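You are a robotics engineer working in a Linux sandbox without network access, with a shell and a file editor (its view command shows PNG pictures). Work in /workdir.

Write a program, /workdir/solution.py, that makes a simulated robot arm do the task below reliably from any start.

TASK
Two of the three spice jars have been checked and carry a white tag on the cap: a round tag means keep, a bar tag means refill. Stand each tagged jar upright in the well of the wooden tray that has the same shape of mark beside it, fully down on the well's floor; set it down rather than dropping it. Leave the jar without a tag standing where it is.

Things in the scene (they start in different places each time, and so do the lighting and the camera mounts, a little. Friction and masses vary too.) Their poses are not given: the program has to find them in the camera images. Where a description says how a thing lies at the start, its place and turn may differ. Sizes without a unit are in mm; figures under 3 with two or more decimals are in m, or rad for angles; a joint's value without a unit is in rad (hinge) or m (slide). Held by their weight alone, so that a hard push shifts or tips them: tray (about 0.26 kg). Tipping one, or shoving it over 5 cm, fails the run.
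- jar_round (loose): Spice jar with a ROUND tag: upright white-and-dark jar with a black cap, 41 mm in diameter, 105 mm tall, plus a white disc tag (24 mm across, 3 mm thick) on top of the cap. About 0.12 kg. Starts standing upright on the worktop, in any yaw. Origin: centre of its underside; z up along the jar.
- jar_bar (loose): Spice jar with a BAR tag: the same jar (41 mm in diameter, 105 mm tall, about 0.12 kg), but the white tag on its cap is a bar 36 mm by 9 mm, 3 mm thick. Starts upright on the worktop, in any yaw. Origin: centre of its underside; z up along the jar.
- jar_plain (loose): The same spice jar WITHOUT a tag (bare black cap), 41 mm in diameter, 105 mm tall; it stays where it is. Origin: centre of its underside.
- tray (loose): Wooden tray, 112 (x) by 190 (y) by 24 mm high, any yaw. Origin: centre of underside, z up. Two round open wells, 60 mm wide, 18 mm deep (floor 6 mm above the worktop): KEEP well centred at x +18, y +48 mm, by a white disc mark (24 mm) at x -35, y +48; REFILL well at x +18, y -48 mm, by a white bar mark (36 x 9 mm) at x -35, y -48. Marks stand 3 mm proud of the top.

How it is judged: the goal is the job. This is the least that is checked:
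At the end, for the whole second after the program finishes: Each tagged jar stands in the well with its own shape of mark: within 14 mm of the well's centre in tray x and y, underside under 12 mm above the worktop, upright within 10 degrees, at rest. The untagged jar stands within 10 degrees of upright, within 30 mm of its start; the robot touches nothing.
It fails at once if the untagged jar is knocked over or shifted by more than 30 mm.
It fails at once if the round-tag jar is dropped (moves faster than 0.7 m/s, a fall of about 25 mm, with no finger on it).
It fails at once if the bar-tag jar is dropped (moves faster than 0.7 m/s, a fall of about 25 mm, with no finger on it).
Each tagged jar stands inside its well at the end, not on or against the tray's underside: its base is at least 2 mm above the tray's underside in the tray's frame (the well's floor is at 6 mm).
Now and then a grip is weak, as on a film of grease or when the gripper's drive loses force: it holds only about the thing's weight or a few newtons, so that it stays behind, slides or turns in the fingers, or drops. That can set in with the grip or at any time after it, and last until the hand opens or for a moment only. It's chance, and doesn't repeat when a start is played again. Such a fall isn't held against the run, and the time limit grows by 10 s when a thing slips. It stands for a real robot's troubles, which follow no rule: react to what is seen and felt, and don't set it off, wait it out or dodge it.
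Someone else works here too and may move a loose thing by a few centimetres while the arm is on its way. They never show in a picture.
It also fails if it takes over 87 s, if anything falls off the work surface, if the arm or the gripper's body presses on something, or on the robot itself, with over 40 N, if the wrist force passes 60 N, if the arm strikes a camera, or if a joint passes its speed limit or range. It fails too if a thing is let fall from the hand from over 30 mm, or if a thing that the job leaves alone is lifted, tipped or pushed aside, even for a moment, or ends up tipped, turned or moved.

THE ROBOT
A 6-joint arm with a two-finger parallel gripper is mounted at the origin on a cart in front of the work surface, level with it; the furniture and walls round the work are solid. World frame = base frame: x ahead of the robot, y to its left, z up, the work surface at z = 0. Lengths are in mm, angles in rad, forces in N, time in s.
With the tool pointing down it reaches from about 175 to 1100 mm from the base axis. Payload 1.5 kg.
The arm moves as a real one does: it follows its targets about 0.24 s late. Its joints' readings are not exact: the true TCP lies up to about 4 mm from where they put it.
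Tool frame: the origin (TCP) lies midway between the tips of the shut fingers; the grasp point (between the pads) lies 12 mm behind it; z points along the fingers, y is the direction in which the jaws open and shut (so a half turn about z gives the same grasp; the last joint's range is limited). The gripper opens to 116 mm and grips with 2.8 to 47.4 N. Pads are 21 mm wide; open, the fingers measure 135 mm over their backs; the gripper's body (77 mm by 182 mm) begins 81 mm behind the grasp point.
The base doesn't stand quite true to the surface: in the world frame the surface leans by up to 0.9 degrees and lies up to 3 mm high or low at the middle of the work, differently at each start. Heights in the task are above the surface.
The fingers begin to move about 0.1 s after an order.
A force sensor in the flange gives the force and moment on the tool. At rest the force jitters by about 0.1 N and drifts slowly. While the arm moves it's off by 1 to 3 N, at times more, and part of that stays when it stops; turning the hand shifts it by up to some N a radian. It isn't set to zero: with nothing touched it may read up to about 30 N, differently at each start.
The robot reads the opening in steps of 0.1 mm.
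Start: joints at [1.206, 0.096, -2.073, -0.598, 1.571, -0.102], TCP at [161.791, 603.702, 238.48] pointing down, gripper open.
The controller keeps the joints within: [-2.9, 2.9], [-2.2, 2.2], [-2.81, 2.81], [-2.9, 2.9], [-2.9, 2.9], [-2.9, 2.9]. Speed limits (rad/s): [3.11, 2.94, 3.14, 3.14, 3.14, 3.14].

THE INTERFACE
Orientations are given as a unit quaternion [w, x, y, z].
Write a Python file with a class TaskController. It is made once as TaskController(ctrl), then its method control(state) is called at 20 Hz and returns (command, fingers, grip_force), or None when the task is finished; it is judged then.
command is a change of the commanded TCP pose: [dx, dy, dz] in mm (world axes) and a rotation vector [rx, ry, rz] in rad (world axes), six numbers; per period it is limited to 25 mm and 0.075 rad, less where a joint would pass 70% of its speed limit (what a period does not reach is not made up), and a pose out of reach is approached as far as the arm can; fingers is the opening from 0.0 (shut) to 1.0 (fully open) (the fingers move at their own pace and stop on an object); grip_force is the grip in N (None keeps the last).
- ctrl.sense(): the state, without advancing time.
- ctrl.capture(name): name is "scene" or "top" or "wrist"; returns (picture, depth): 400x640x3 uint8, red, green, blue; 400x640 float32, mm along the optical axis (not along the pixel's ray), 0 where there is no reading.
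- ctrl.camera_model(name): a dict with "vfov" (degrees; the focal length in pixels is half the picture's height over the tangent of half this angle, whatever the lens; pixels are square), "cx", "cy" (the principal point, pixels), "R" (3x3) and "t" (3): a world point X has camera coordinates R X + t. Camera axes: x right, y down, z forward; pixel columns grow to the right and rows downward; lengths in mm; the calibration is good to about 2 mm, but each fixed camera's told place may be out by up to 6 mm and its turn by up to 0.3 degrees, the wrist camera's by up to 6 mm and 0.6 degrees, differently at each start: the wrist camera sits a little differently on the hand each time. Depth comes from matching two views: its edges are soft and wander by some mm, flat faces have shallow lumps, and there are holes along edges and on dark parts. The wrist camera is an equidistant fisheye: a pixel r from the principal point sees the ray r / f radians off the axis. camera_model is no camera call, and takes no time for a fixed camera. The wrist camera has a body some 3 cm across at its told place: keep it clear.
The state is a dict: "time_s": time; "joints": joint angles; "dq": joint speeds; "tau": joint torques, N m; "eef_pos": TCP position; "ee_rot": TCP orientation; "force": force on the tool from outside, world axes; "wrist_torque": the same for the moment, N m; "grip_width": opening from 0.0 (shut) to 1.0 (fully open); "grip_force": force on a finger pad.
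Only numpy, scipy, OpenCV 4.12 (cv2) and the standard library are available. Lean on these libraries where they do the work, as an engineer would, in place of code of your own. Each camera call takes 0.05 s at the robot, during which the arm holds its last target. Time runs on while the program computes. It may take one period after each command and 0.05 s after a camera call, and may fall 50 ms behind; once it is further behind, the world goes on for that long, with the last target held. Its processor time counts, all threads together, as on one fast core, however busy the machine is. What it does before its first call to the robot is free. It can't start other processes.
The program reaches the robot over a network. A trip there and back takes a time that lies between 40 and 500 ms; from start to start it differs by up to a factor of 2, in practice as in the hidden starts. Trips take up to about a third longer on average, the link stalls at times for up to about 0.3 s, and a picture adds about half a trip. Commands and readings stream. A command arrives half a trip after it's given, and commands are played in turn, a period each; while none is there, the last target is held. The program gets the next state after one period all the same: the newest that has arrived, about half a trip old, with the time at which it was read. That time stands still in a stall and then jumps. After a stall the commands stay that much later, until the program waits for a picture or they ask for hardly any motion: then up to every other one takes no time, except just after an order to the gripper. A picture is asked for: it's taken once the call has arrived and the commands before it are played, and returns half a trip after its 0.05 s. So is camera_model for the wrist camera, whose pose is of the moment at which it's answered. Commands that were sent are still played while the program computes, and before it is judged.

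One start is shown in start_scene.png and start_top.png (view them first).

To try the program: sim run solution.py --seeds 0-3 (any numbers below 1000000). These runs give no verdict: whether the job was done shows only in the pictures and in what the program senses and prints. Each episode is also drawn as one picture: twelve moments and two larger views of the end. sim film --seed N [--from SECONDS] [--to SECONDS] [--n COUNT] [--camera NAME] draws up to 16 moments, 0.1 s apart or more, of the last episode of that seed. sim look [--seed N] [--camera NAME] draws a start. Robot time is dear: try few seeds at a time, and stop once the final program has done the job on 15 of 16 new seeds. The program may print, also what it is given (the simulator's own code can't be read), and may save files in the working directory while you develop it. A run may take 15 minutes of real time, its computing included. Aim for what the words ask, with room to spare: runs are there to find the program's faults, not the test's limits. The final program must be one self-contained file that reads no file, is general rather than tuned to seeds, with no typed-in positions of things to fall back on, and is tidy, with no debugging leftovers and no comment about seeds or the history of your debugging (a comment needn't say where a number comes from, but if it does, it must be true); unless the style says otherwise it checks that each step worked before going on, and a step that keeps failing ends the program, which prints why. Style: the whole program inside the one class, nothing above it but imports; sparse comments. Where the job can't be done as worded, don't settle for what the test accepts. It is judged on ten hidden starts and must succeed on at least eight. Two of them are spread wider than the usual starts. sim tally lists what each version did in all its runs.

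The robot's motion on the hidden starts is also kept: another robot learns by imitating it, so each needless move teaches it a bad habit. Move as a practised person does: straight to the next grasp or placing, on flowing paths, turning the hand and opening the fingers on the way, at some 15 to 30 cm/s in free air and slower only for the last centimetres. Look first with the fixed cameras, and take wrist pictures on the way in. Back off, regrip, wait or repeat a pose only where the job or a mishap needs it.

View /workdir/start_scene.png

View /workdir/start_top.png

```bash
cd /workdir; ls -la; sim --help; sim run --help; sim look --help; sim film --help; nproc; python3 -c "import matplotlib; print(1)"
```

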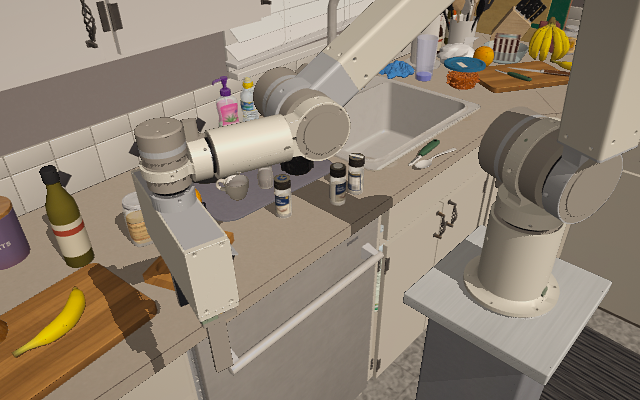

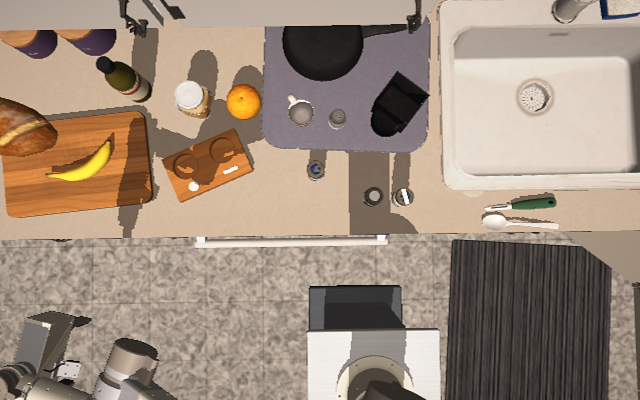

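```text
total 700
drwxr-xr-x  3 agent agent   4096 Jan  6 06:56 .
drwxr-xr-x 23 root  root    4096 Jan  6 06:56 ..
drwxr-xr-x  2 agent agent   4096 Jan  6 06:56 pics
-rw-r--r--  1 agent agent 351374 Jan  1  1970 start_scene.png
-rw-r--r--  1 agent agent 351089 Jan  1  1970 start_top.png
usage: sim [-h] {run,look,film,tally} ...

positional arguments:
  {run,look,film,tally}

options:
  -h, --help            show this help message and exit
usage: sim run [-h] [--seeds SEEDS] [--film] program

positional arguments:
  program

options:
  -h, --help     show this help message and exit
  --seeds SEEDS
  --film
usage: sim look [-h] [--seed SEED] [--camera CAMERA]

options:
  -h, --help       show this help message and exit
  --seed SEED
  --camera CAMERA
usage: sim film [-h] [--seed SEED] [--from START] [--to STOP] [--n N]
                [--camera CAMERA]

options:
  -h, --help       show this help message and exit
  --seed SEED
  --from START
  --to STOP
  --n N
  --camera CAMERA
4
Traceback (most recent call last):
  File "<string>", line 1, in <module>
    import matplotlib; print(1)
    ^^^^^^^^^^^^^^^^^
ModuleNotFoundError: No module named 'matplotlib'
```

```bash
cd /workdir; for s in 1 2 3 4 5 6; do sim look --seed $s --camera top; done; sim look --seed 1 --camera wrist; ls pics
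cat > probe.py <<'E'
import numpy as np, pickle, time
class TaskController:
    def __init__(s, ctrl):
        s.c=ctrl
    def control(s, st):
        d={'st':st}
        print(st)
        for n in ('top','scene','wrist'):
            d[n]=s.c.capture(n); print(s.c.sense()['time_s'])
            d[n+'m']=s.c.camera_model(n); print(n,d[n+'m'],s.c.sense()['time_s'])
        import os
        i=0
        while os.path.exists(f'/workdir/data/p{i}.pkl'): i+=1
        pickle.dump(d,open(f'/workdir/data/p{i}.pkl','wb'))
        return None
E
mkdir -p data; sim run probe.py --seeds 0-1; ls data pics
```

```text
picture: /workdir/pics/look_1.png
picture: /workdir/pics/look_2.png
picture: /workdir/pics/look_3.png
picture: /workdir/pics/look_4.png
picture: /workdir/pics/look_5.png
picture: /workdir/pics/look_6.png
picture: /workdir/pics/look_7.png
look_1.png
look_2.png
look_3.png
look_4.png
look_5.png
look_6.png
look_7.png
seed 0: ran (2.61 s)
  peaks (forces smoothed over 0.04 s; joint_speed as a share of its limit): {'wrist_N': 0.02, 'joint_speed': 0.0}
  printed:
    {'time_s': 0.0, 'joints': array([ 1.20649403,  0.09602259, -2.0738139 , -0.59747496,  1.57080156,
           -0.10251696]), 'dq': array([ 0.00069159, -0.00024886, -0.00151713,  0.00043399, -0.00097408,
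           -0.00019448]), 'tau': array([-1.59522414e-02, -2.10136613e+01,  2.06382433e+01, -2.35849341e+00,
           -3.89008087e-03,  2.01683099e-03]), 'eef_pos': array([161.62464111, 603.25687751, 237.68876329]), 'ee_rot': array([ 4.08154592e-04,  7.93348820e-01,  6.08766817e-01, -6.67743626e-04]), 'force': array([  9.37523073,  18.22780752, -30.54488424]), 'wrist_torque': array([ 0.47451906, -0.57749262, -0.19840467]), 'grip_force': 0.0, 'grip_width': 0.9998276159282883}
    0.275
    top {'vfov': 39.14565463065775, 'cx': 323.09780977540476, 'cy': 199.38808607441302, 'R': array([[ 0.00268503, -0.99997338, -0.00678415],
           [-0.99805599, -0.00225733, -0.06228284],
           [ 0.06226587,  0.00693819, -0.99803548]]), 't': array([ 130.23062993,  484.61401642, 1323.1289716 ])} 0.275
    0.625
    scene {'vfov': 43.101183249306054, 'cx': 313.4125721161197, 'cy': 211.50003515982758, 'R': array([[-0.73195819, -0.68077566, -0.02795888],
           [-0.36586225,  0.42732328, -0.82676455],
           [ 0.57478867, -0.59492799, -0.56185289]]), 't': array([ 397.40551385,  150.07818549, 1017.74634878])} 0.625
    0.9833
    wrist {'vfov': 65.70646984690485, 'cx': 323.54245756226396, 'cy': 197.67589423439182, 'R': array([[ 9.65982460e-01, -2.58607330e-01,  3.69085202e-04],
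           [-2.51078650e-01, -9.37516610e-01,  2.40877806e-01],
           [-6.19467427e-02, -2.32776405e-01, -9.70555380e-01]]), 't': array([ -7.54784546, 575.94976421, 571.52404293])} 1.2
seed 1: ran (2.36 s)
  peaks (forces smoothed over 0.04 s; joint_speed as a share of its limit): {'wrist_N': 0.03, 'joint_speed': 0.0}
  printed:
    {'time_s': 0.0, 'joints': array([ 1.20650824,  0.09602058, -2.07382928, -0.5974816 ,  1.5708079 ,
           -0.102496  ]), 'dq': array([-0.00033152,  0.00013634, -0.00087147, -0.00202491,  0.00118778,
            0.00043168]), 'tau': array([-2.75720919e-01, -2.06082846e+01,  2.07991855e+01, -2.36914319e+00,
           -5.73979475e-03,  4.58414769e-03]), 'eef_pos': array([161.61239627, 603.25383824, 237.68226998]), 'ee_rot': array([ 4.07231123e-04,  7.93350874e-01,  6.08764136e-01, -6.72264167e-04]), 'force': array([  2.7720572 , -17.22836185,  -7.87239835]), 'wrist_torque': array([-0.19609851,  0.05764922, -0.18718375]), 'grip_force': 0.0, 'grip_width': 0.9998276159282883}
    0.2083
    top {'vfov': 39.14565463065775, 'cx': 323.09780977540476, 'cy': 199.38808607441302, 'R': array([[-0.01922693, -0.99979129,  0.00690664],
           [-0.99948897,  0.01904376, -0.02567355],
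           [ 0.02553666, -0.00739673, -0.99964652]]), 't': array([ 122.54270277,  449.02097543, 1334.76042427])} 0.2083
    0.5167
    scene {'vfov': 43.101183249306054, 'cx': 313.4125721161197, 'cy': 211.50003515982758, 'R': array([[-0.7031069 , -0.71106914,  0.00462208],
           [-0.40347914,  0.39359194, -0.82600846],
           [ 0.58552991, -0.58263716, -0.56363877]]), 't': array([ 440.91903536,  169.64783403, 1012.61472249])} 0.5167
    0.8083
    wrist {'vfov': 65.70646984690485, 'cx': 323.54245756226396, 'cy': 197.67589423439182, 'R': array([[ 9.65984057e-01, -2.58601371e-01,  3.65187394e-04],
           [-2.51072233e-01, -9.37519434e-01,  2.40873505e-01],
           [-6.19478482e-02, -2.32771654e-01, -9.70556449e-01]]), 't': array([ -7.5405272 , 575.94802252, 571.52970283])} 0.975
2 run
data:
p0.pkl
p1.pkl

pics:
look_1.png
look_2.png
look_3.png
look_4.png
look_5.png
look_6.png
look_7.png
```

```bash
cd /workdir; python3 -c "
import cv2,numpy as np
im=[cv2.imread(f'pics/look_{i}.png') for i in range(1,8)]
print([i.shape for i in im])
im=[cv2.resize(i,(640,400)) for i in im]+[np.zeros((400,640,3),np.uint8)]
cv2.imwrite('v.png',np.vstack([np.hstack(im[i:i+2]) for i in range(0,8,2)]))
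import pickle
d=pickle.load(open('data/p0.pkl','rb'))
rows=[]
for n in ('top','scene','wrist'):
    p,z=d[n]
    lo,hi=(1200,1400) if n=='top' else (200,1600)
    c=cv2.applyColorMap(np.clip((z-lo)/(hi-lo)*255,0,255).astype(np.uint8),cv2.COLORMAP_TURBO);c[z==0]=0
    rows.append(np.hstack([p[...,::-1],c]))
cv2.imwrite('v2.png',np.vstack(rows))
"
```

View /workdir/v.png

View /workdir/v2.png

```text
[(400, 640, 3), (400, 640, 3), (400, 640, 3), (400, 640, 3), (400, 640, 3), (400, 640, 3), (400, 640, 3)]
```

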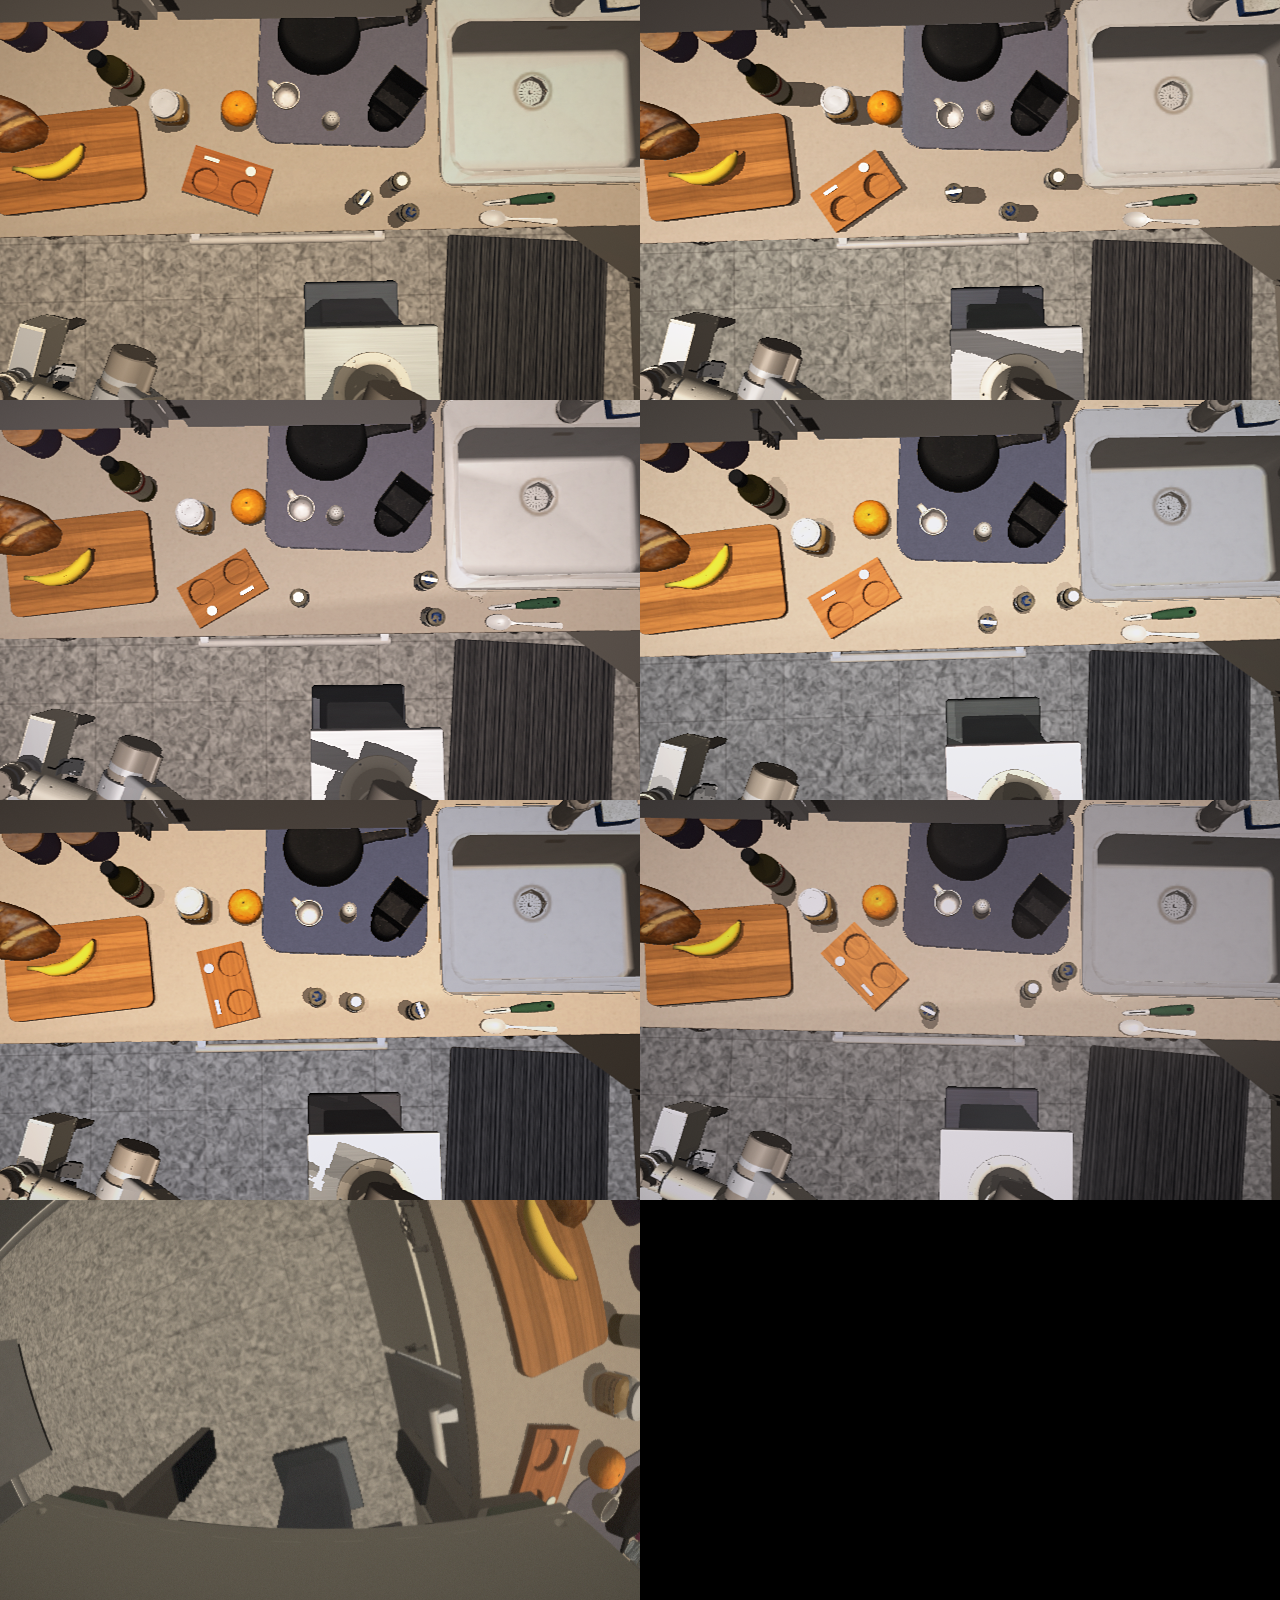

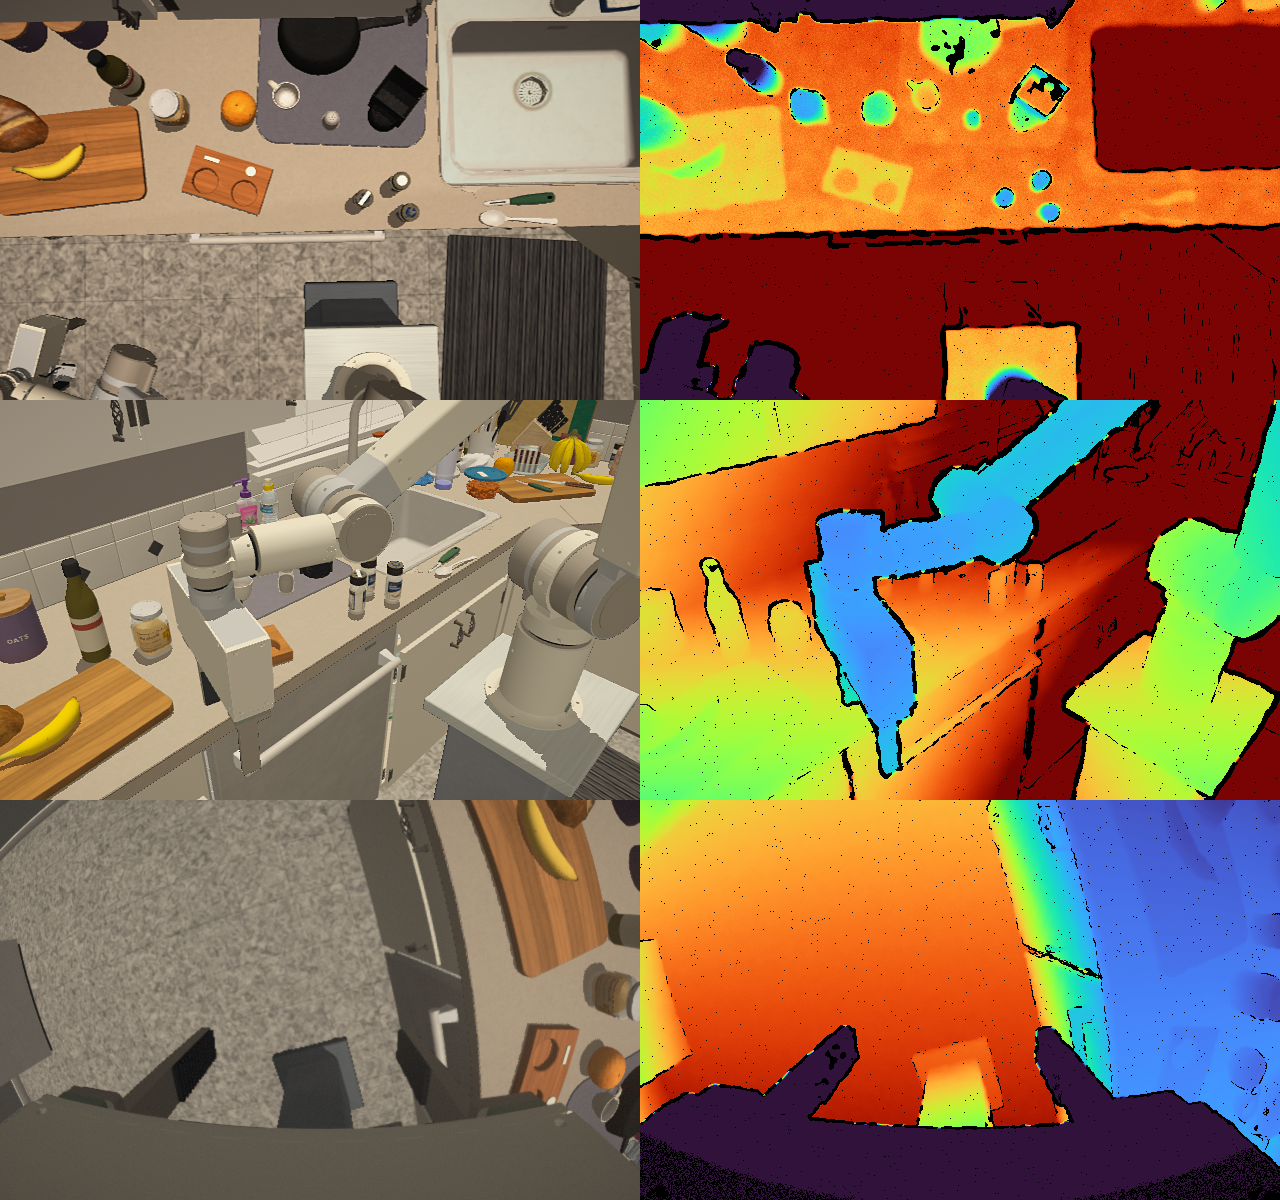

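```bash
cd /workdir; cat > an.py <<'E'
import cv2,numpy as np,pickle
from scipy.spatial.transform import Rotation as Ro
np.set_printoptions(precision=2,suppress=True)
def cloud(z,m,fish):
    f=200/np.tan(np.radians(m['vfov']/2))
    u,v=np.meshgrid((np.arange(640)-m['cx'])/f,(np.arange(400)-m['cy'])/f)
    if fish:
        r=np.hypot(u,v);k=np.tan(r)/r;u=u*k;v=v*k
    return (np.dstack([u*z,v*z,z])-m['t'])@m['R']
if __name__=='__main__':
  rows=[]
  for i in (0,1):
    d=pickle.load(open(f'data/p{i}.pkl','rb'))
    st=d['st'];Rt=Ro.from_quat(np.roll(st['ee_rot'],-1)).as_matrix();m=d['wristm']
    print(Rt.T@(-m['R'].T@m['t']-st['eef_pos']),m['R']@Rt)
    for n in('top','scene'):print(n,-d[n+'m']['R'].T@d[n+'m']['t'])
    p,z=d['wrist'];P=(cloud(z,m,True)-st['eef_pos'])@Rt
    ok=(z>0)&(z<260)
    Q=P[ok];C=p[ok][:,::-1]
    im=np.full((500,1300,3),255,np.uint8)
    for a,b,ox,oy in((1,2,330,440),(0,2,800,440)):
        x=(Q[:,a]*4+ox).astype(int);y=(Q[:,b]*4+oy).astype(int);k=(x>0)&(x<1300)&(y>0)&(y<500)&(abs(Q[:,a])<80)
        im[y[k],x[k]]=C[k];cv2.drawMarker(im,(ox,oy),(0,0,255))
    rows.append(im)
    c=cv2.resize(p[210:340,130:480,::-1],None,fx=3.7,fy=3.7,interpolation=cv2.INTER_CUBIC);c=cv2.resize(c,(1300,480));rows.append(np.clip(c*1.8,0,255).astype(np.uint8))
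  cv2.imwrite('v.png',np.vstack(rows))
  rows=[]
  for i in (0,1):
    d=pickle.load(open(f'data/p{i}.pkl','rb'))
    p,z=d['top'];P=cloud(z,d['topm'],False)
    c=cv2.applyColorMap(np.clip((P[...,2]+15)/140*255,0,255).astype(np.uint8),cv2.COLORMAP_TURBO);c[z==0]=0
    rows+= [cv2.resize(a[125:240,150:440],None,fx=4,fy=4,interpolation=cv2.INTER_NEAREST) for a in (p[...,::-1],c)]
  cv2.imwrite('v2.png',np.vstack(rows))
E
python3 an.py
```

View /workdir/v.png

View /workdir/v2.png

```text
[  71.85    7.23 -178.41] [[ 0.    1.   -0.  ]
 [-0.97  0.   -0.24]
 [-0.24  0.    0.97]]
top [ 417.06  123.84 1344.97]
scene [-214.45  836.74  708.84]
[  71.85    7.23 -178.39] [[ 0.    1.   -0.  ]
 [-0.97  0.   -0.24]
 [-0.24  0.    0.97]]
top [ 400.94  122.14 1351.6 ]
scene [-239.2   811.9   707.01]
```

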